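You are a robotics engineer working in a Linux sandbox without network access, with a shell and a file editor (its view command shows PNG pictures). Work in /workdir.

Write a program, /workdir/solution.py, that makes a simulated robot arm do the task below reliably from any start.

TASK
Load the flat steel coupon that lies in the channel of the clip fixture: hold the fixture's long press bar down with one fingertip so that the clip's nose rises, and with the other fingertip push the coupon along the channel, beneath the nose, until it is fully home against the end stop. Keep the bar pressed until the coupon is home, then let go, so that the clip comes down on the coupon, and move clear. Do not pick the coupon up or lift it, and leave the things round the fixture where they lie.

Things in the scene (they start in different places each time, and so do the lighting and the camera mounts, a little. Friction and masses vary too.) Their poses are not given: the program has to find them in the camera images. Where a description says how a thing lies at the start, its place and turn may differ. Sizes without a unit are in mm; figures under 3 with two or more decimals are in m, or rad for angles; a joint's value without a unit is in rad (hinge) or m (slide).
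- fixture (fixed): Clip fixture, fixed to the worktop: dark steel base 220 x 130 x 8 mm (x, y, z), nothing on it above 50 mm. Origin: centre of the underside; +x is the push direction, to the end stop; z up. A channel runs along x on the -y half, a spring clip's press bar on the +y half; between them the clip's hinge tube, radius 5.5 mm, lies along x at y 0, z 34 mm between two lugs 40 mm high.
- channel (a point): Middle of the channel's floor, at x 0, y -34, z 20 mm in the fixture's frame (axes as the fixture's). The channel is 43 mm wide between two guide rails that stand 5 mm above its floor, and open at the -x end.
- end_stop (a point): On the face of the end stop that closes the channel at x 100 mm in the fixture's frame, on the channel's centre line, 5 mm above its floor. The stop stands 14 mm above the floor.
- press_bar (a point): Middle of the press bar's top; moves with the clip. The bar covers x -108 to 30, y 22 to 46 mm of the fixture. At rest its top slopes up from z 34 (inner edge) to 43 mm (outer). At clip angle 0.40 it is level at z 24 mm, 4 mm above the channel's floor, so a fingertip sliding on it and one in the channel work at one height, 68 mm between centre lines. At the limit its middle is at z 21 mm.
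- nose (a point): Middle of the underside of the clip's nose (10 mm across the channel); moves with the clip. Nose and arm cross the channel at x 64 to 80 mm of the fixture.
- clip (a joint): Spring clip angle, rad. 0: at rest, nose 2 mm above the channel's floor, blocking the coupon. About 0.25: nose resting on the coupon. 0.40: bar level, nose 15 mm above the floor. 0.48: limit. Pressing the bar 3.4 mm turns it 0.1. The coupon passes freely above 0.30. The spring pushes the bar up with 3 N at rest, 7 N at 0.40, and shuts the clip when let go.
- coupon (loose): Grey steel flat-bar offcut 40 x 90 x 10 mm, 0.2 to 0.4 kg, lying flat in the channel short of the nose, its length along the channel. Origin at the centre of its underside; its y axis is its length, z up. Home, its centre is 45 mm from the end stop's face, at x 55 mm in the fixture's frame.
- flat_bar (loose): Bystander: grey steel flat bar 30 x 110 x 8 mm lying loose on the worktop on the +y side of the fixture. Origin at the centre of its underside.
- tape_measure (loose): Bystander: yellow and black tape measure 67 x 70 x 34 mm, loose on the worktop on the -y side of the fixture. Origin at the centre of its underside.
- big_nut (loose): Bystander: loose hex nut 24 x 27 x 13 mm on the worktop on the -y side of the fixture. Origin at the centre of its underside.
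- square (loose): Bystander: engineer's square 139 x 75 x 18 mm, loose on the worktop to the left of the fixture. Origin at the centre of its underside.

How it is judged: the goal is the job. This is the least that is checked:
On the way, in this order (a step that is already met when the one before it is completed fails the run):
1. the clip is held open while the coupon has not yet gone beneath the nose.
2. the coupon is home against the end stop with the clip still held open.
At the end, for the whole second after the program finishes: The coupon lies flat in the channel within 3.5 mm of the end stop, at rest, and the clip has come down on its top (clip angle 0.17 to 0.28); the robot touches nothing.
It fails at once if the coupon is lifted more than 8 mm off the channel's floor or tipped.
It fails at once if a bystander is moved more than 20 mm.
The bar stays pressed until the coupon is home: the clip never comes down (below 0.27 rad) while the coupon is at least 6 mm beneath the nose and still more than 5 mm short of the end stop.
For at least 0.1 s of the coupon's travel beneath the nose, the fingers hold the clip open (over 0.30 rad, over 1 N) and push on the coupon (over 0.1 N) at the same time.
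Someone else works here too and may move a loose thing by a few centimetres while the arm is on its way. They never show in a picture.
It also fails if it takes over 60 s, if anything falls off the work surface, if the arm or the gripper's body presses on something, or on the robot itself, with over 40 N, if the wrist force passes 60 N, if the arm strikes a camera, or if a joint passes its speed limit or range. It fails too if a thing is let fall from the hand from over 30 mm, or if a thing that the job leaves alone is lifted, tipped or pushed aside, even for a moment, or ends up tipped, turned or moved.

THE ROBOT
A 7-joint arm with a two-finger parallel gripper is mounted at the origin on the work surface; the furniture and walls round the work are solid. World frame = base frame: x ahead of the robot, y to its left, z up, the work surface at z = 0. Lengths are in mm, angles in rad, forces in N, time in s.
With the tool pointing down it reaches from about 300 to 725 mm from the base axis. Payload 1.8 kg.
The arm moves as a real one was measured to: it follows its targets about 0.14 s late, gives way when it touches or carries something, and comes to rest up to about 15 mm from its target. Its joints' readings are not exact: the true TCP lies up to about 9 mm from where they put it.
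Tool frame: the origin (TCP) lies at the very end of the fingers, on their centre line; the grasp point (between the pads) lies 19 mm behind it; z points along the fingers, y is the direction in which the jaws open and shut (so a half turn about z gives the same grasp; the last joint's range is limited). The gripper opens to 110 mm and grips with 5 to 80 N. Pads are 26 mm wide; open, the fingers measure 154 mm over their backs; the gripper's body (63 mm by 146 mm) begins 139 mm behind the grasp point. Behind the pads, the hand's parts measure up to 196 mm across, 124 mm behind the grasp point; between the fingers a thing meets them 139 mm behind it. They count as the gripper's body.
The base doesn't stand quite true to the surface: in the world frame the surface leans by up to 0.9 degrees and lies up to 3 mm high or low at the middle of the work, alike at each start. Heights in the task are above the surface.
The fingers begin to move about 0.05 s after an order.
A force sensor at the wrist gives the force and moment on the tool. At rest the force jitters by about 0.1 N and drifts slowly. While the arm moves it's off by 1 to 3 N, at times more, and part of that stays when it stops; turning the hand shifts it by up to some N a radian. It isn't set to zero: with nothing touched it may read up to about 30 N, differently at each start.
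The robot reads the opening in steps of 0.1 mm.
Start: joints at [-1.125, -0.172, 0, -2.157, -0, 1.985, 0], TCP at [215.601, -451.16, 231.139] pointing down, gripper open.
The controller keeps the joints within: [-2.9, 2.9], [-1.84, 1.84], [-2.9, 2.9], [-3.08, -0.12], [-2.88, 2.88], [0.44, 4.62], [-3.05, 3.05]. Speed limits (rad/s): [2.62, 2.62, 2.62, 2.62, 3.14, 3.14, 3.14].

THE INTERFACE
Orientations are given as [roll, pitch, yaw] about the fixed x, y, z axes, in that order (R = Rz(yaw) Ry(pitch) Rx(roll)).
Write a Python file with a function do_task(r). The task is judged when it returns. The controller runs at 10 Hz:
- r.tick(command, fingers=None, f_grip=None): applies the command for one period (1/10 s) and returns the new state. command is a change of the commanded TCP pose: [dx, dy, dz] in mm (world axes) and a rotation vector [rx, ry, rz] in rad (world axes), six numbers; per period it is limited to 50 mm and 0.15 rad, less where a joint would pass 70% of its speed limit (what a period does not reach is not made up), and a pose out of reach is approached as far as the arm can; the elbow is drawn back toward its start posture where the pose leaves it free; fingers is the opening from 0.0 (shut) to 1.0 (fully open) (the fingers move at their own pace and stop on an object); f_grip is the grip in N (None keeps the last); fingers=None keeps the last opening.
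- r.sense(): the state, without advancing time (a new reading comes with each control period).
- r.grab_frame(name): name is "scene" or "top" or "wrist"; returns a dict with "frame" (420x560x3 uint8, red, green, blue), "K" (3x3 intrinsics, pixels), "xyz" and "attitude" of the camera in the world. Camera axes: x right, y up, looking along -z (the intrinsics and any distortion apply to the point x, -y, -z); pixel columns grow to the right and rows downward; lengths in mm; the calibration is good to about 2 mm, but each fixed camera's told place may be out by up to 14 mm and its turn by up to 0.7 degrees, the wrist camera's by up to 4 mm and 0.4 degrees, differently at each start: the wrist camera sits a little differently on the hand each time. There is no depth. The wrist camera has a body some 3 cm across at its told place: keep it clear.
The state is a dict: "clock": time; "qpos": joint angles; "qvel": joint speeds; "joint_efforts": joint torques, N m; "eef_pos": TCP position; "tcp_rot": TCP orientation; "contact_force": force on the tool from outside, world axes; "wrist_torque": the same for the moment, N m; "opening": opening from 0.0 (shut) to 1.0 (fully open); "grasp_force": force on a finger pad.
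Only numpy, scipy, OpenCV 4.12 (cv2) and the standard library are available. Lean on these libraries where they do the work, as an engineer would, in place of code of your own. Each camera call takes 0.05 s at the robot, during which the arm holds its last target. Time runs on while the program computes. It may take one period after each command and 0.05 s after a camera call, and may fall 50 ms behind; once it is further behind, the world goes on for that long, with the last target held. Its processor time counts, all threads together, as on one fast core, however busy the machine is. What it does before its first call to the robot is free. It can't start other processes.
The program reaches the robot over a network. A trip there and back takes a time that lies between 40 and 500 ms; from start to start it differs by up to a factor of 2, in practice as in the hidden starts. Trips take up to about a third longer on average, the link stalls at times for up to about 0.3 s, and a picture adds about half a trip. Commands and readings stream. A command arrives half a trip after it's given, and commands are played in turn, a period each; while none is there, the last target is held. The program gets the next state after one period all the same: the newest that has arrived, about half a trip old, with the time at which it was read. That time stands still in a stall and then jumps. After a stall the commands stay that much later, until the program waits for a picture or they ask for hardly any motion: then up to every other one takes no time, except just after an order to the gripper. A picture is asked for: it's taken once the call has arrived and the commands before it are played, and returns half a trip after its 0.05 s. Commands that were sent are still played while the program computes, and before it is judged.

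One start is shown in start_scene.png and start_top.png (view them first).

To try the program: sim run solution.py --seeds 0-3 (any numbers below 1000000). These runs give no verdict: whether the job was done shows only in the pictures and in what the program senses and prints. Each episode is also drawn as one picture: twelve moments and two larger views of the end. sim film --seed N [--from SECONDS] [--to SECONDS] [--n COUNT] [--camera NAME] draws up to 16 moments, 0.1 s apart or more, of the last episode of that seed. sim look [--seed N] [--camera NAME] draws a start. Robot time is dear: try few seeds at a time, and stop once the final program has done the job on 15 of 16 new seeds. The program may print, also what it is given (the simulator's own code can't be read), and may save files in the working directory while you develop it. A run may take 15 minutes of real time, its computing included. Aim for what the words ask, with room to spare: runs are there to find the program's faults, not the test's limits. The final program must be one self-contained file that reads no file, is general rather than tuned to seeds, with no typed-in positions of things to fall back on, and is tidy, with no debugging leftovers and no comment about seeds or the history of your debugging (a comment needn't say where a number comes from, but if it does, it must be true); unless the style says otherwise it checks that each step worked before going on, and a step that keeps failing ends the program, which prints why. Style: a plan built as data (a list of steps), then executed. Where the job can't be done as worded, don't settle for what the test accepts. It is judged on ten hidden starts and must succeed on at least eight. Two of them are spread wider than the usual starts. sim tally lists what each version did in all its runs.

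View /workdir/start_scene.png

View /workdir/start_top.png

```bash
cd /workdir; ls -la; sim --help; sim run --help; sim look --help; sim film --help; nproc; python -c "import matplotlib; print(matplotlib.__version__)"
```

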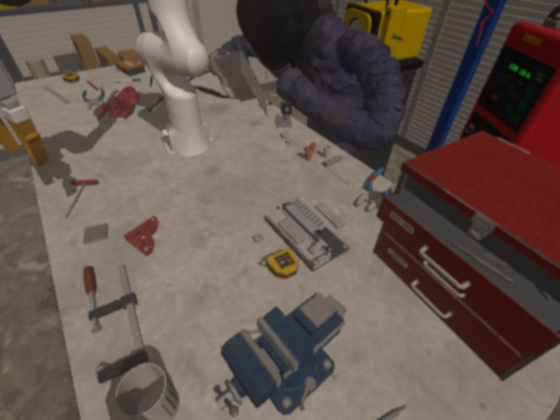

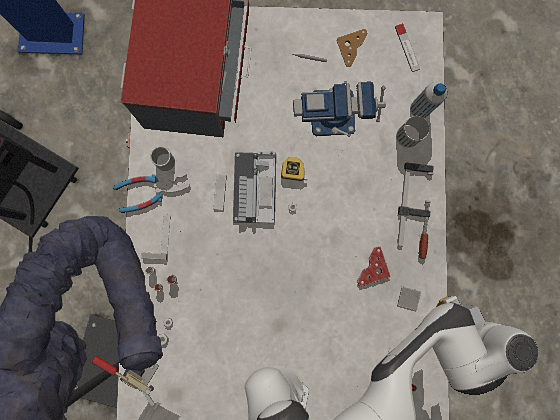

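```text
total 704
drwxr-xr-x  3 agent agent   4096 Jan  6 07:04 .
drwxr-xr-x 23 root  root    4096 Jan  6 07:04 ..
drwxr-xr-x  2 agent agent   4096 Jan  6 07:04 pics
-rw-r--r--  1 agent agent 302114 Jan  1  1970 start_scene.png
-rw-r--r--  1 agent agent 402835 Jan  1  1970 start_top.png
usage: sim [-h] {run,look,film,tally} ...

positional arguments:
  {run,look,film,tally}

options:
  -h, --help            show this help message and exit
usage: sim run [-h] [--seeds SEEDS] [--film] program

positional arguments:
  program

options:
  -h, --help     show this help message and exit
  --seeds SEEDS
  --film
usage: sim look [-h] [--seed SEED] [--camera CAMERA]

options:
  -h, --help       show this help message and exit
  --seed SEED
  --camera CAMERA
usage: sim film [-h] [--seed SEED] [--from START] [--to STOP] [--n N]
                [--camera CAMERA]

options:
  -h, --help       show this help message and exit
  --seed SEED
  --from START
  --to STOP
  --n N
  --camera CAMERA
4
Traceback (most recent call last):
  File "<string>", line 1, in <module>
    import matplotlib; print(matplotlib.__version__)
    ^^^^^^^^^^^^^^^^^
ModuleNotFoundError: No module named 'matplotlib'
```

```bash
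cd /workdir; for s in 1 2 3 4 5 6; do sim look --seed $s --camera top; done; sim look --seed 1 --camera wrist; ls pics; python -c "
import cv2
a=cv2.imread('start_top.png')[130:250,190:330]
cv2.imwrite('/tmp/a.png',cv2.resize(a,None,fx=7,fy=7,interpolation=cv2.INTER_CUBIC))"
```

View /tmp/a.png

```text
picture: /workdir/pics/look_1.png
picture: /workdir/pics/look_2.png
picture: /workdir/pics/look_3.png
picture: /workdir/pics/look_4.png
picture: /workdir/pics/look_5.png
picture: /workdir/pics/look_6.png
picture: /workdir/pics/look_7.png
look_1.png
look_2.png
look_3.png
look_4.png
look_5.png
look_6.png
look_7.png
```

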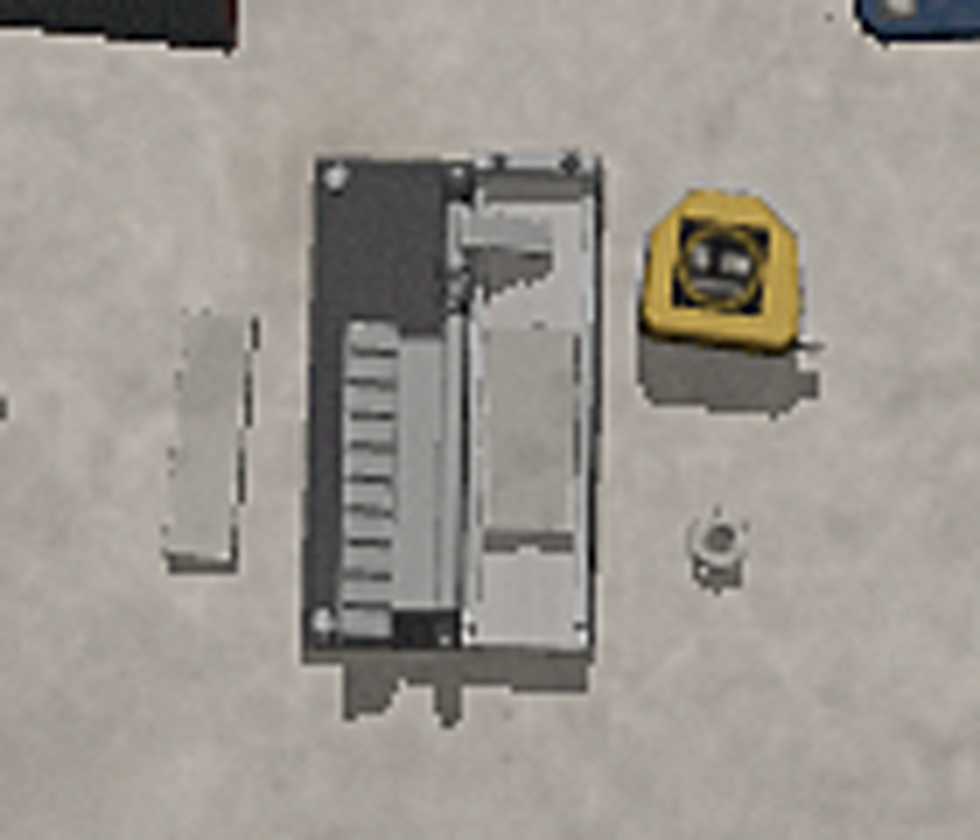

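```bash
cd /workdir; python -c "
import cv2,numpy as np
I=[cv2.imread(f'pics/look_{i}.png') for i in range(1,8)]
print([i.shape for i in I])
cv2.imwrite('/tmp/a.png',np.vstack([np.hstack(I[0:3]),np.hstack(I[3:6])]))"
```

View /tmp/a.png

View /workdir/pics/look_7.png

```text
[(420, 560, 3), (420, 560, 3), (420, 560, 3), (420, 560, 3), (420, 560, 3), (420, 560, 3), (420, 560, 3)]
```

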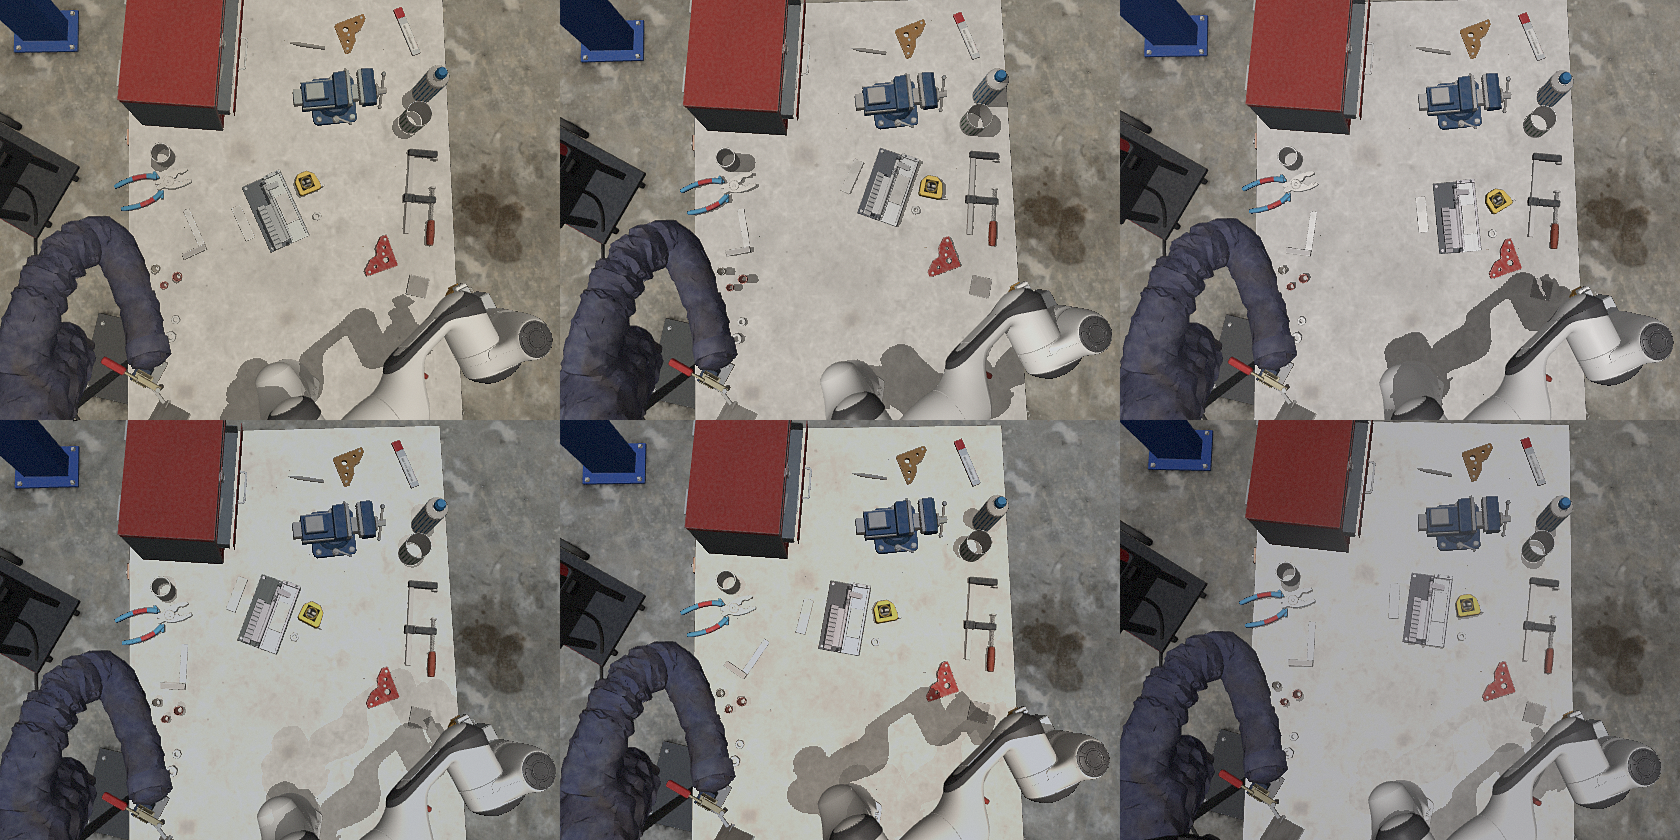

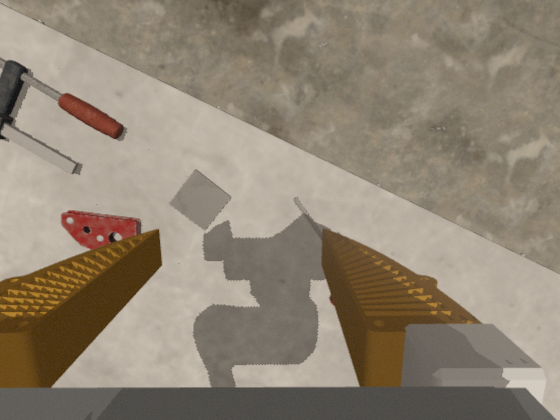

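```bash
cd /workdir; mkdir -p data; cat > p0.py <<'E'
import numpy as np,pickle
def do_task(r):
    s=r.sense(); print(s)
    d={}
    for n in ('top','scene','wrist'):
        f=r.grab_frame(n); d[n]=f; print(n,{k:v for k,v in f.items() if k!='frame'})
    d['s']=r.sense()
    pickle.dump(d,open('data/p0.pkl','wb'))
E
sim run p0.py --seeds 1
```

```text
seed 1: ran (2.28 s)
  peaks (forces smoothed over 0.04 s; joint_speed as a share of its limit): {'wrist_N': 0.06, 'joint_speed': 0.0}
  printed:
    {'clock': 0.0, 'qpos': array([-1.12499917e+00, -1.72363227e-01,  2.00450997e-05, -2.15713731e+00,
            1.18712501e-06,  1.98515527e+00, -2.37720522e-06]), 'qvel': array([-0.00320617, -0.00016705,  0.00391635,  0.00288101,  0.00210893,
            0.00260975,  0.00190715]), 'joint_efforts': array([-1.25884588e-01, -2.66912109e+01, -2.91828611e-01,  2.51438857e+01,
            7.23587028e-01,  2.65951789e+00, -2.20212337e-02]), 'eef_pos': array([ 215.58094267, -451.09465871,  231.266232  ]), 'tcp_rot': array([ 3.14159030e+00, -3.81185914e-04, -1.12497752e+00]), 'contact_force': array([ 0.66703927, -4.39877974, -1.9763505 ]), 'wrist_torque': array([ 0.01160284, -0.00432084,  0.00158137]), 'grasp_force': 0.0, 'opening': 1.0004343891402716}
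    top {'K': array([[561.98962428,   0.        , 270.46928535],
           [  0.        , 561.98962428, 205.59487353],
           [  0.        ,   0.        ,   1.        ]]), 'xyz': array([ 371.65630671,   43.94807268, 1718.19228951]), 'attitude': array([ 0.0874323 ,  0.01233703, -1.58976359])}
    scene {'K': array([[303.85522643,   0.        , 280.35338745],
           [  0.        , 303.85522643, 210.01726838],
           [  0.        ,   0.        ,   1.        ]]), 'xyz': array([1063.37375913, -313.84750016,  627.68219754]), 'attitude': array([ 0.8110121 , -0.01323811,  0.93030159])}
    wrist {'K': array([[338.32538187,   0.        , 280.85955501],
           [  0.        , 338.32538187, 210.75188394],
           [  0.        ,   0.        ,   1.        ]]), 'xyz': array([ 224.38502231, -527.62590318,  453.66207112]), 'attitude': array([-2.23986543e-01,  5.34763121e-04, -2.69607218e+00])}
1 run
```

```bash
cd /workdir; cat > common.py <<'E'
import numpy as np,cv2
from scipy.spatial.transform import Rotation as Rot
def project(f,P):
    R=Rot.from_euler('xyz',f['attitude']).as_matrix()
    q=(np.asarray(P,float)-f['xyz'])@R*[1,-1,-1]
    q=q@f['K'].T
    return q[...,:2]/q[...,2:]
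def back(f,uv,z):
    R=Rot.from_euler('xyz',f['attitude']).as_matrix()
    d=R@(np.linalg.solve(f['K'],[*uv,1])*[1,-1,-1])
    return f['xyz']+d*(z-f['xyz'][2])/d[2]
E
python -c "
from common import *
import pickle
d=pickle.load(open('data/p0.pkl','rb'));f=d['top']
cv2.imwrite('/tmp/a.png',cv2.resize(f['frame'][150:270,210:350,::-1],None,fx=7,fy=7,interpolation=cv2.INTER_CUBIC))
for uv in [(242,183),(281,167),(311,236),(272,252)]: print(back(f,uv,8))
"
```

View /tmp/a.png

```text
[593.26861037 148.20646806   8.        ]
[640.32760316  27.58811137   8.        ]
[426.77585369 -59.153086     8.        ]
[380.59742336  60.23824757   8.        ]
```

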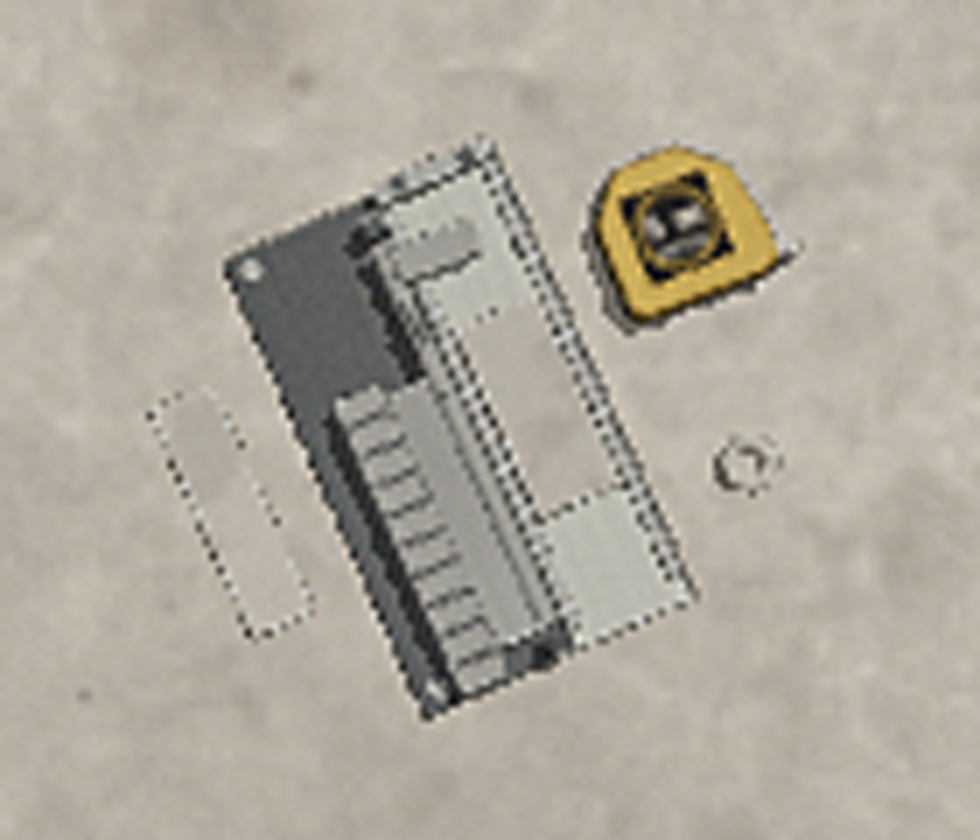

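```bash
cd /workdir; cat >> common.py <<'E'
def rz(a): return Rot.from_euler('z',a).as_matrix()
def ortho(f,origin,yaw,xs,ys,z):
    X,Y=np.meshgrid(xs,ys)
    P=np.stack([X,Y,np.full_like(X,z,dtype=float)],-1)@rz(yaw).T+origin
    uv=project(f,P).astype(np.float32)
    return cv2.remap(f['frame'],uv[...,0],uv[...,1],cv2.INTER_LINEAR,borderMode=cv2.BORDER_REPLICATE)
def coarse(f):
    S=4.
    xs=np.arange(-128,129,S); ys=np.arange(-84,85,S); X,Y=np.meshgrid(xs,ys)
    T=np.ones(X.shape,np.float32)
    for x0,x1,y0,y1,v in [(-110,110,-65,65,.35),(-110,110,-61,-7,.95),(-98,30,-7,22,.8),(-108,30,22,46,.7)]:
        T[(X>=x0)&(X<=x1)&(Y>=y0)&(Y<=y1)]=v
    T=cv2.GaussianBlur(T,(0,0),.8)
    g=np.arange(-420,421,S); c=np.array([520.,0,0])
    I=cv2.GaussianBlur(ortho(f,c,0,g,g,15).astype(np.float32).max(2),(0,0),.8)
    m=(len(g)-1)/2; res=[]
    for deg in range(-180,180,3):
        J=cv2.warpAffine(I,cv2.getRotationMatrix2D((m,m),deg,1),I.shape,borderMode=cv2.BORDER_REPLICATE)
        _,v,_,(i,j)=cv2.minMaxLoc(cv2.matchTemplate(J,T,cv2.TM_CCOEFF_NORMED))
        a=np.radians(deg)
        res.append((v,a,c+rz(a)@[g[i]-xs[0],g[j]-ys[0],0]))
    res.sort(key=lambda t:-t[0])
    other=[t for t in res if np.linalg.norm(t[2]-res[0][2])>50 or abs(t[1]-res[0][1])>.4][0]
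    return res[0],other[0]
E
python -c "
from common import *
import pickle,time
d=pickle.load(open('data/p0.pkl','rb'));f=d['top']
for i in range(1,7):
  f['frame']=cv2.imread(f'pics/look_{i}.png')[...,::-1].copy(); t=time.process_time(); print(coarse(f),time.process_time()-t)
"
cat > p1b.py <<'E'
import pickle
def do_task(r):
    top=r.grab_frame('top'); (v,yaw,o),_=coarse(top); print(v,yaw,o)
    s=r.sense(); cmd=s['eef_pos'].copy(); R=Rot.from_euler('xyz',s['tcp_rot']); log=[]; fr=[]
    def go(p,y,sp=200,fing=None):
        nonlocal cmd,R
        Rt=Rot.from_euler('xyz',[np.pi,0,y]); dr=(Rt*R.inv()).as_rotvec(); dp=p-cmd
        n=int(max(np.linalg.norm(dp)/sp*10,np.linalg.norm(dr)/.06,3))
        u=np.linspace(0,1,n+1); w=np.diff(u*u*(3-2*u))
        for k in w:
            s=r.tick(np.r_[dp*k,dr*k],fingers=fing); cmd=cmd+dp*k; log.append((cmd.copy(),s))
        R=Rt
        for _ in range(12): log.append((cmd.copy(),r.tick(np.zeros(6))))
    for p,fing in [((-40,0,200),1),((-70,0,130),1),((-70,0,130),60/110),((-90,0,75),60/110),((-20,0,75),1)]:
        go(o+rz(yaw)@p,yaw,fing=fing)
        f=r.grab_frame('wrist'); s=r.sense(); fr.append((f,s)); print(s['clock'],s['eef_pos']-cmd,s['tcp_rot'],s['contact_force'],s['opening'])
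    pickle.dump(dict(top=top,o=o,yaw=yaw,fr=fr,log=log),open('data/p1_%d.pkl'%o[0],'wb'))
E
cat common.py p1b.py > p1.py; sim run p1.py --seeds 1; ls data
```

```text
((0.919219970703125, np.float64(0.4188790204786391), array([506.15805822,  50.75825694,   0.        ])), 0.6771693825721741) 0.12177673
((0.8497992157936096, np.float64(-0.3665191429188092), array([ 574.35301968, -115.12492889,    0.        ])), 0.7083803415298462) 0.09138269999999982
((0.9100112318992615, np.float64(0.05235987755982989), array([ 483.17799052, -138.1163988 ,    0.        ])), 0.7086609601974487) 0.09004257999999998
((0.9277373552322388, np.float64(-0.3665191429188092), array([558.43892928,  66.65169702,   0.        ])), 0.6764600276947021) 0.08826975999999997
((0.9129456877708435, np.float64(-0.20943951023931956), array([544.55283259,  19.3173086 ,   0.        ])), 0.6865972280502319) 0.08642796999999991
((0.9000598192214966, np.float64(-0.15707963267948966), array([568.42743061, -52.21861703,   0.        ])), 0.6785624027252197) 0.08882215000000016
seed 1: ran (13.28 s)
  peaks (forces smoothed over 0.04 s; joint_speed as a share of its limit): {'wrist_N': 2.85, 'joint_speed': 0.24}
  printed:
    0.9193485975265503 0.4188790204786391 [506.15805822  50.75825694   0.        ]
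    4.4833 [-6.08003913  1.37746961 -1.7258039 ] [-3.13109448e+00 -1.49037357e-03  4.16236985e-01] [ 0.67300193 -3.20884102 -2.018402  ] 1.0004343891402716
    6.325 [-1.99017724  2.13929192 -5.13692247] [-3.1260596  0.0067227  0.4121855] [ 0.76353164 -3.34651664 -2.03811743] 1.0004343891402716
    8.1833 [-1.82019077  1.90233749 -4.60913717] [-3.12526198  0.00538293  0.42086231] [ 1.10437051 -3.34188468 -1.89948055] 0.5458823529411765
    10.0417 [-2.44217086  1.52605721 -3.35907924] [-3.12823642  0.00596398  0.41296022] [ 0.98822755 -3.54898818 -1.88288005] 0.5458823529411765
    11.8917 [-1.2342257   1.87004031 -3.84893887] [-3.12972488 -0.01037781  0.42694928] [ 1.11995715 -3.37526852 -1.90959566] 1.0004343891402716
seed 1 drawn, picture: /workdir/pics/film_2_1.png
1 run
p0.pkl
p1_506.pkl
```

```bash
cd /workdir; python -c "
from common import *
import pickle
d=pickle.load(open('data/p1_506.pkl','rb'))
I=[cv2.resize(f['frame'][...,::-1],None,fx=1.7,fy=1.7,interpolation=cv2.INTER_CUBIC) for f,s in d['fr']]
cv2.imwrite('/tmp/a.png',np.vstack([np.hstack([I[0],I[1]]),np.hstack([I[3],I[4]])]))
for f,s in d['fr']:
  R=Rot.from_euler('xyz',s['tcp_rot']); print(R.inv().apply(f['xyz']-s['eef_pos']),(R.inv()*Rot.from_euler('xyz',f['attitude'])).as_euler('xyz'))
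"
```

View /tmp/a.png

View /workdir/pics/film_2_1.png

```text
[  72.92194482   25.09920314 -222.39773164] [2.91713985e+00 1.69517798e-04 1.57265779e+00]
[  72.93074776   25.08283825 -222.29248883] [ 2.91704108e+00 -3.62564765e-04  1.57185471e+00]
[  72.92783371   25.06838604 -222.33552842] [ 2.91713130e+00 -4.31334322e-04  1.57152002e+00]
[  72.92643809   25.06905544 -222.35804903] [ 2.91719640e+00 -4.86962336e-04  1.57128837e+00]
[  72.91163985   25.11095592 -222.36508631] [ 2.91721164e+00 -5.27546334e-04  1.57118885e+00]
```

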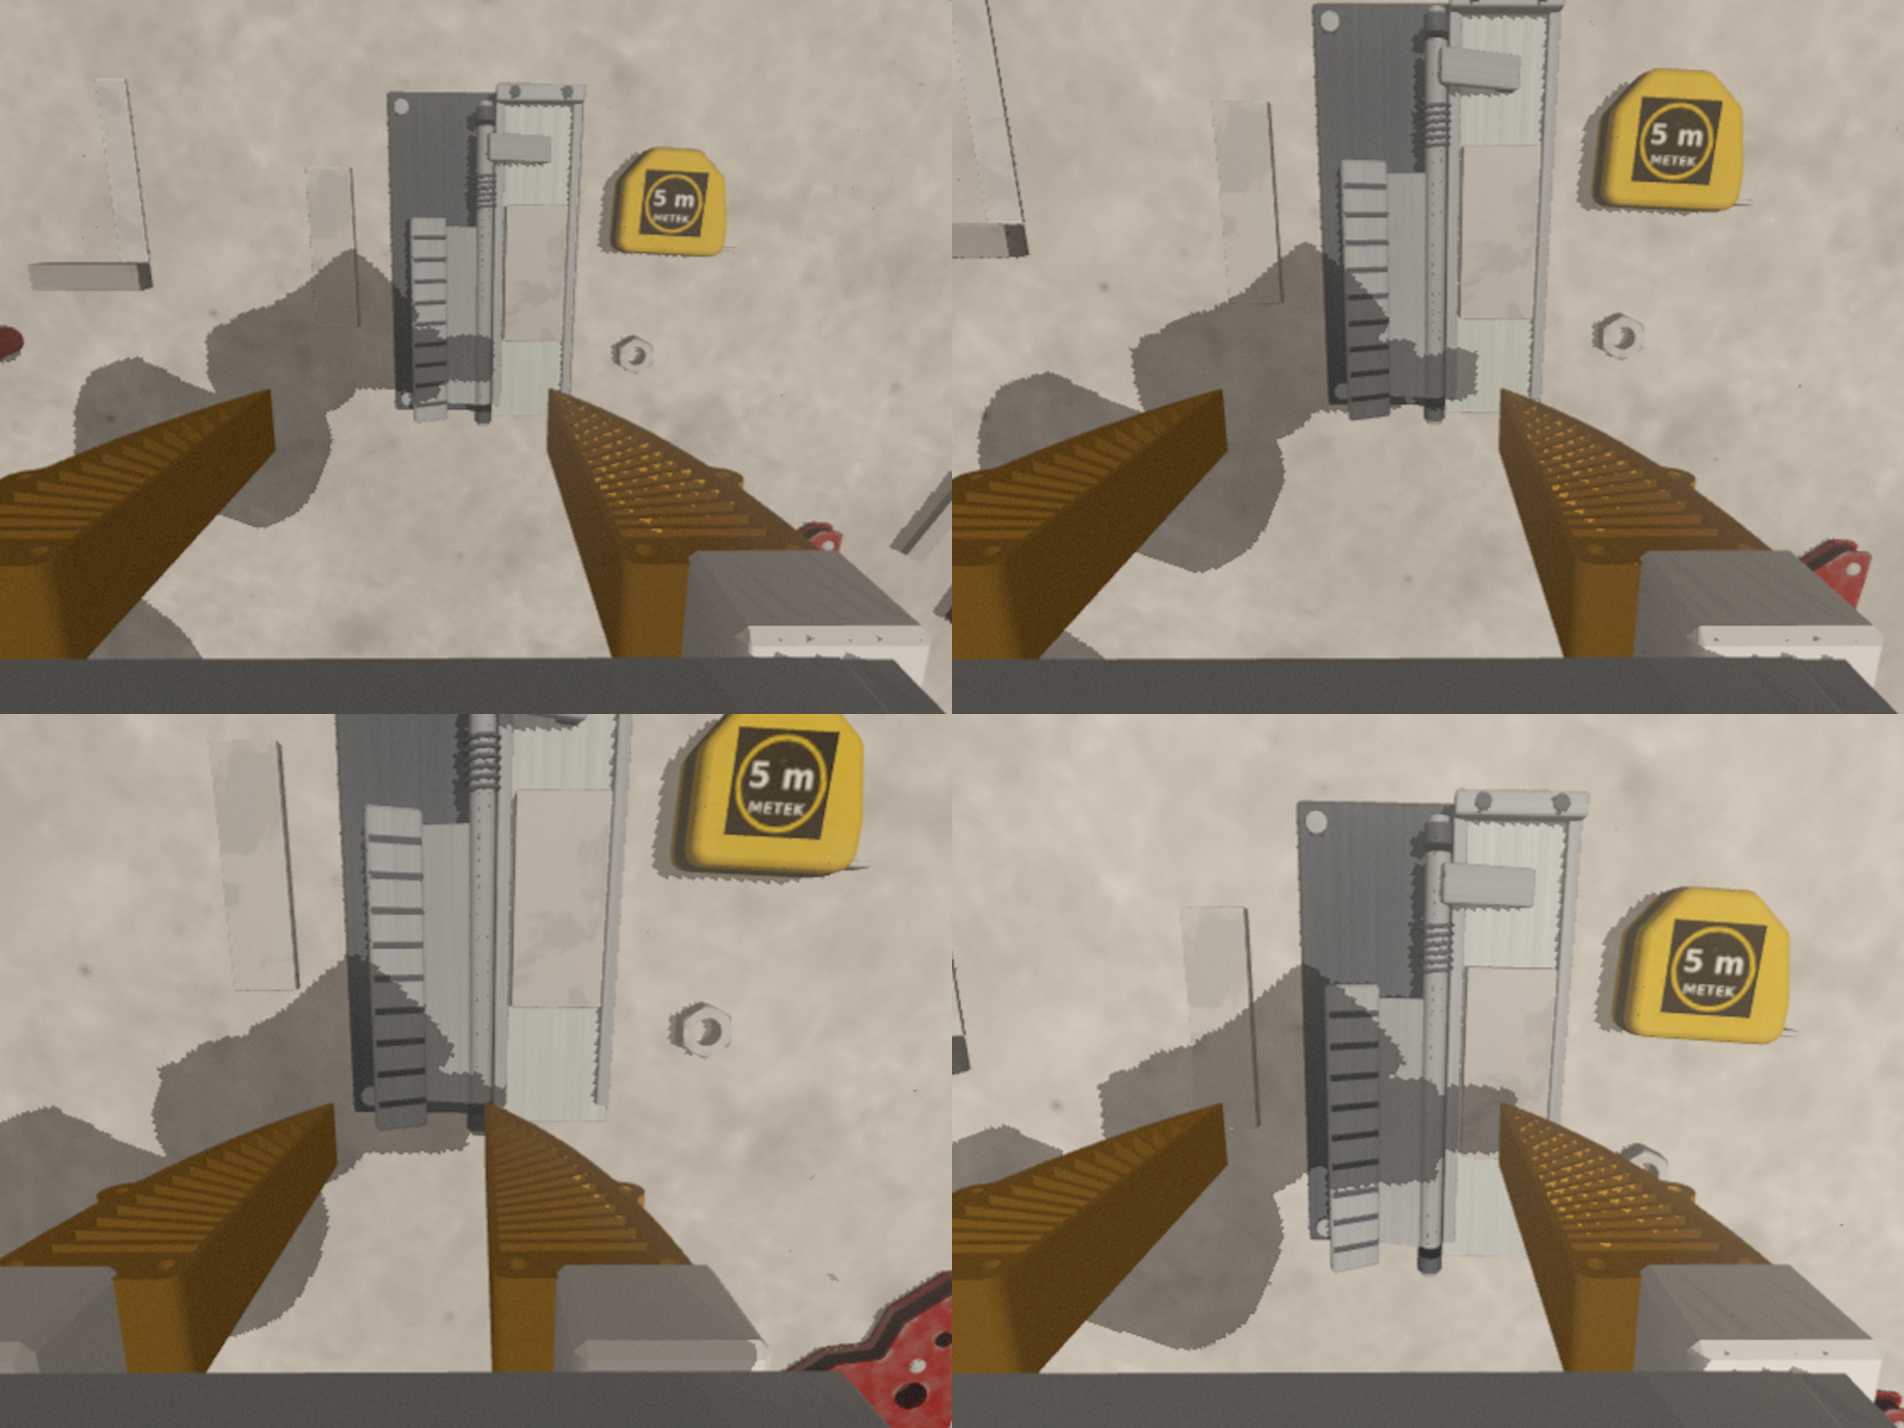

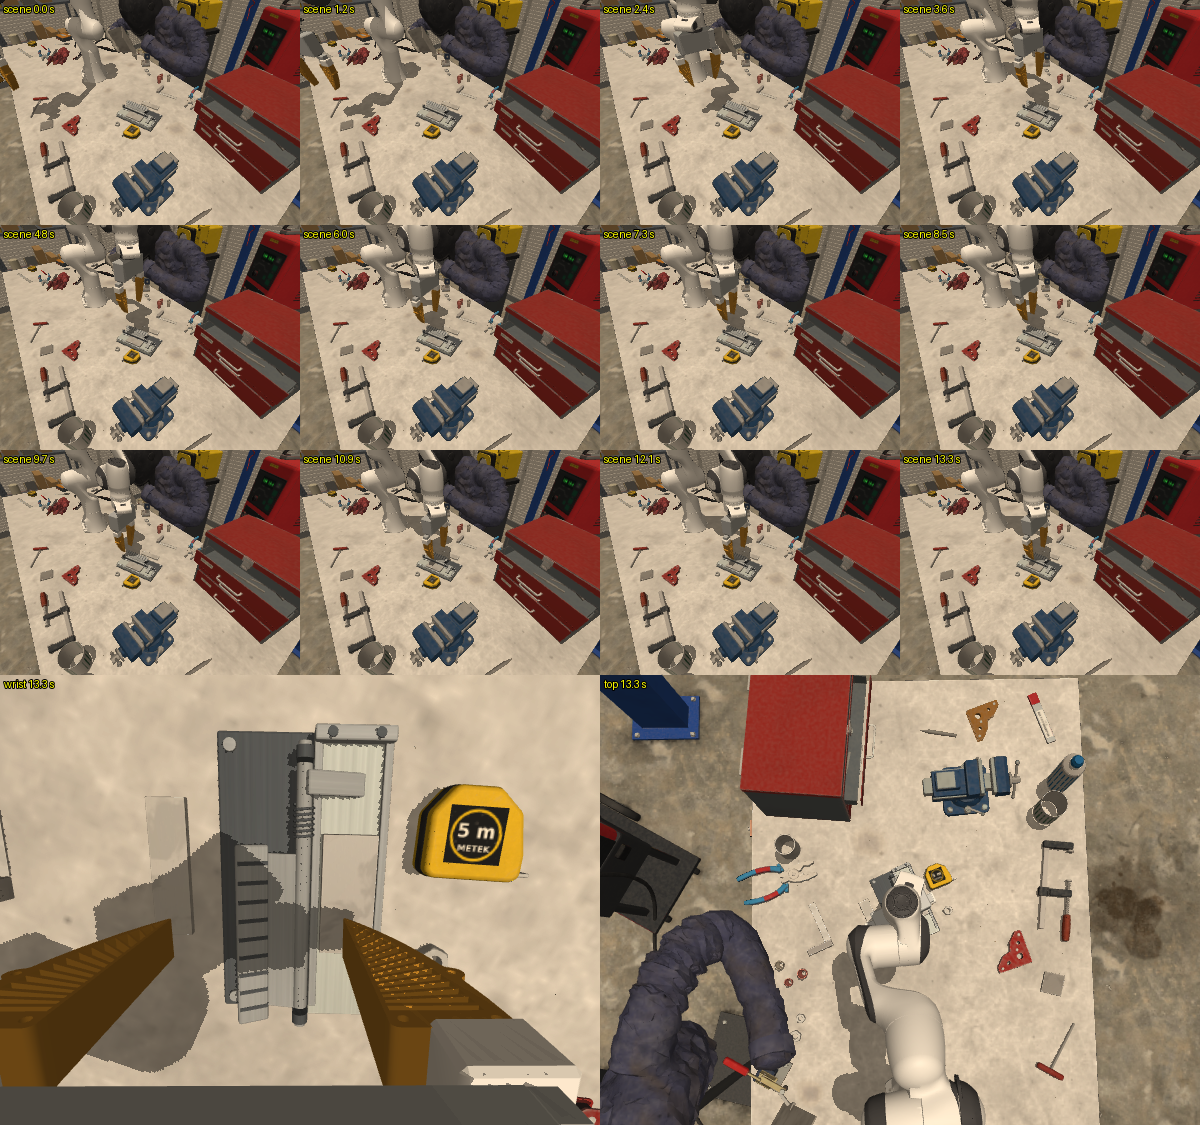

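```bash
cd /workdir; python -c "
from common import *
import pickle
d=pickle.load(open('data/p1_506.pkl','rb'))
def crop(k,x0,x1,y0,y1,z):
  a=cv2.resize(d['fr'][k][0]['frame'][y0:y1,x0:x1,::-1],None,fx=z,fy=z,interpolation=cv2.INTER_CUBIC)
  for x in range(x0,x1,10): cv2.line(a,(int((x-x0+.5)*z),0),(int((x-x0+.5)*z),8),(0,0,255)); cv2.putText(a,str(x),(int((x-x0)*z)-8,20),0,.35,(0,0,255))
  for y in range(y0,y1,10): cv2.line(a,(0,int((y-y0+.5)*z)),(8,int((y-y0+.5)*z)),(0,0,255)); cv2.putText(a,str(y),(10,int((y-y0)*z)+6),0,.35,(0,0,255))
  return a
cv2.imwrite('/tmp/a.png',np.hstack([crop(4,190,390,30,340,5),crop(3,180,390,0,310,5)]))
"
```

View /tmp/a.png

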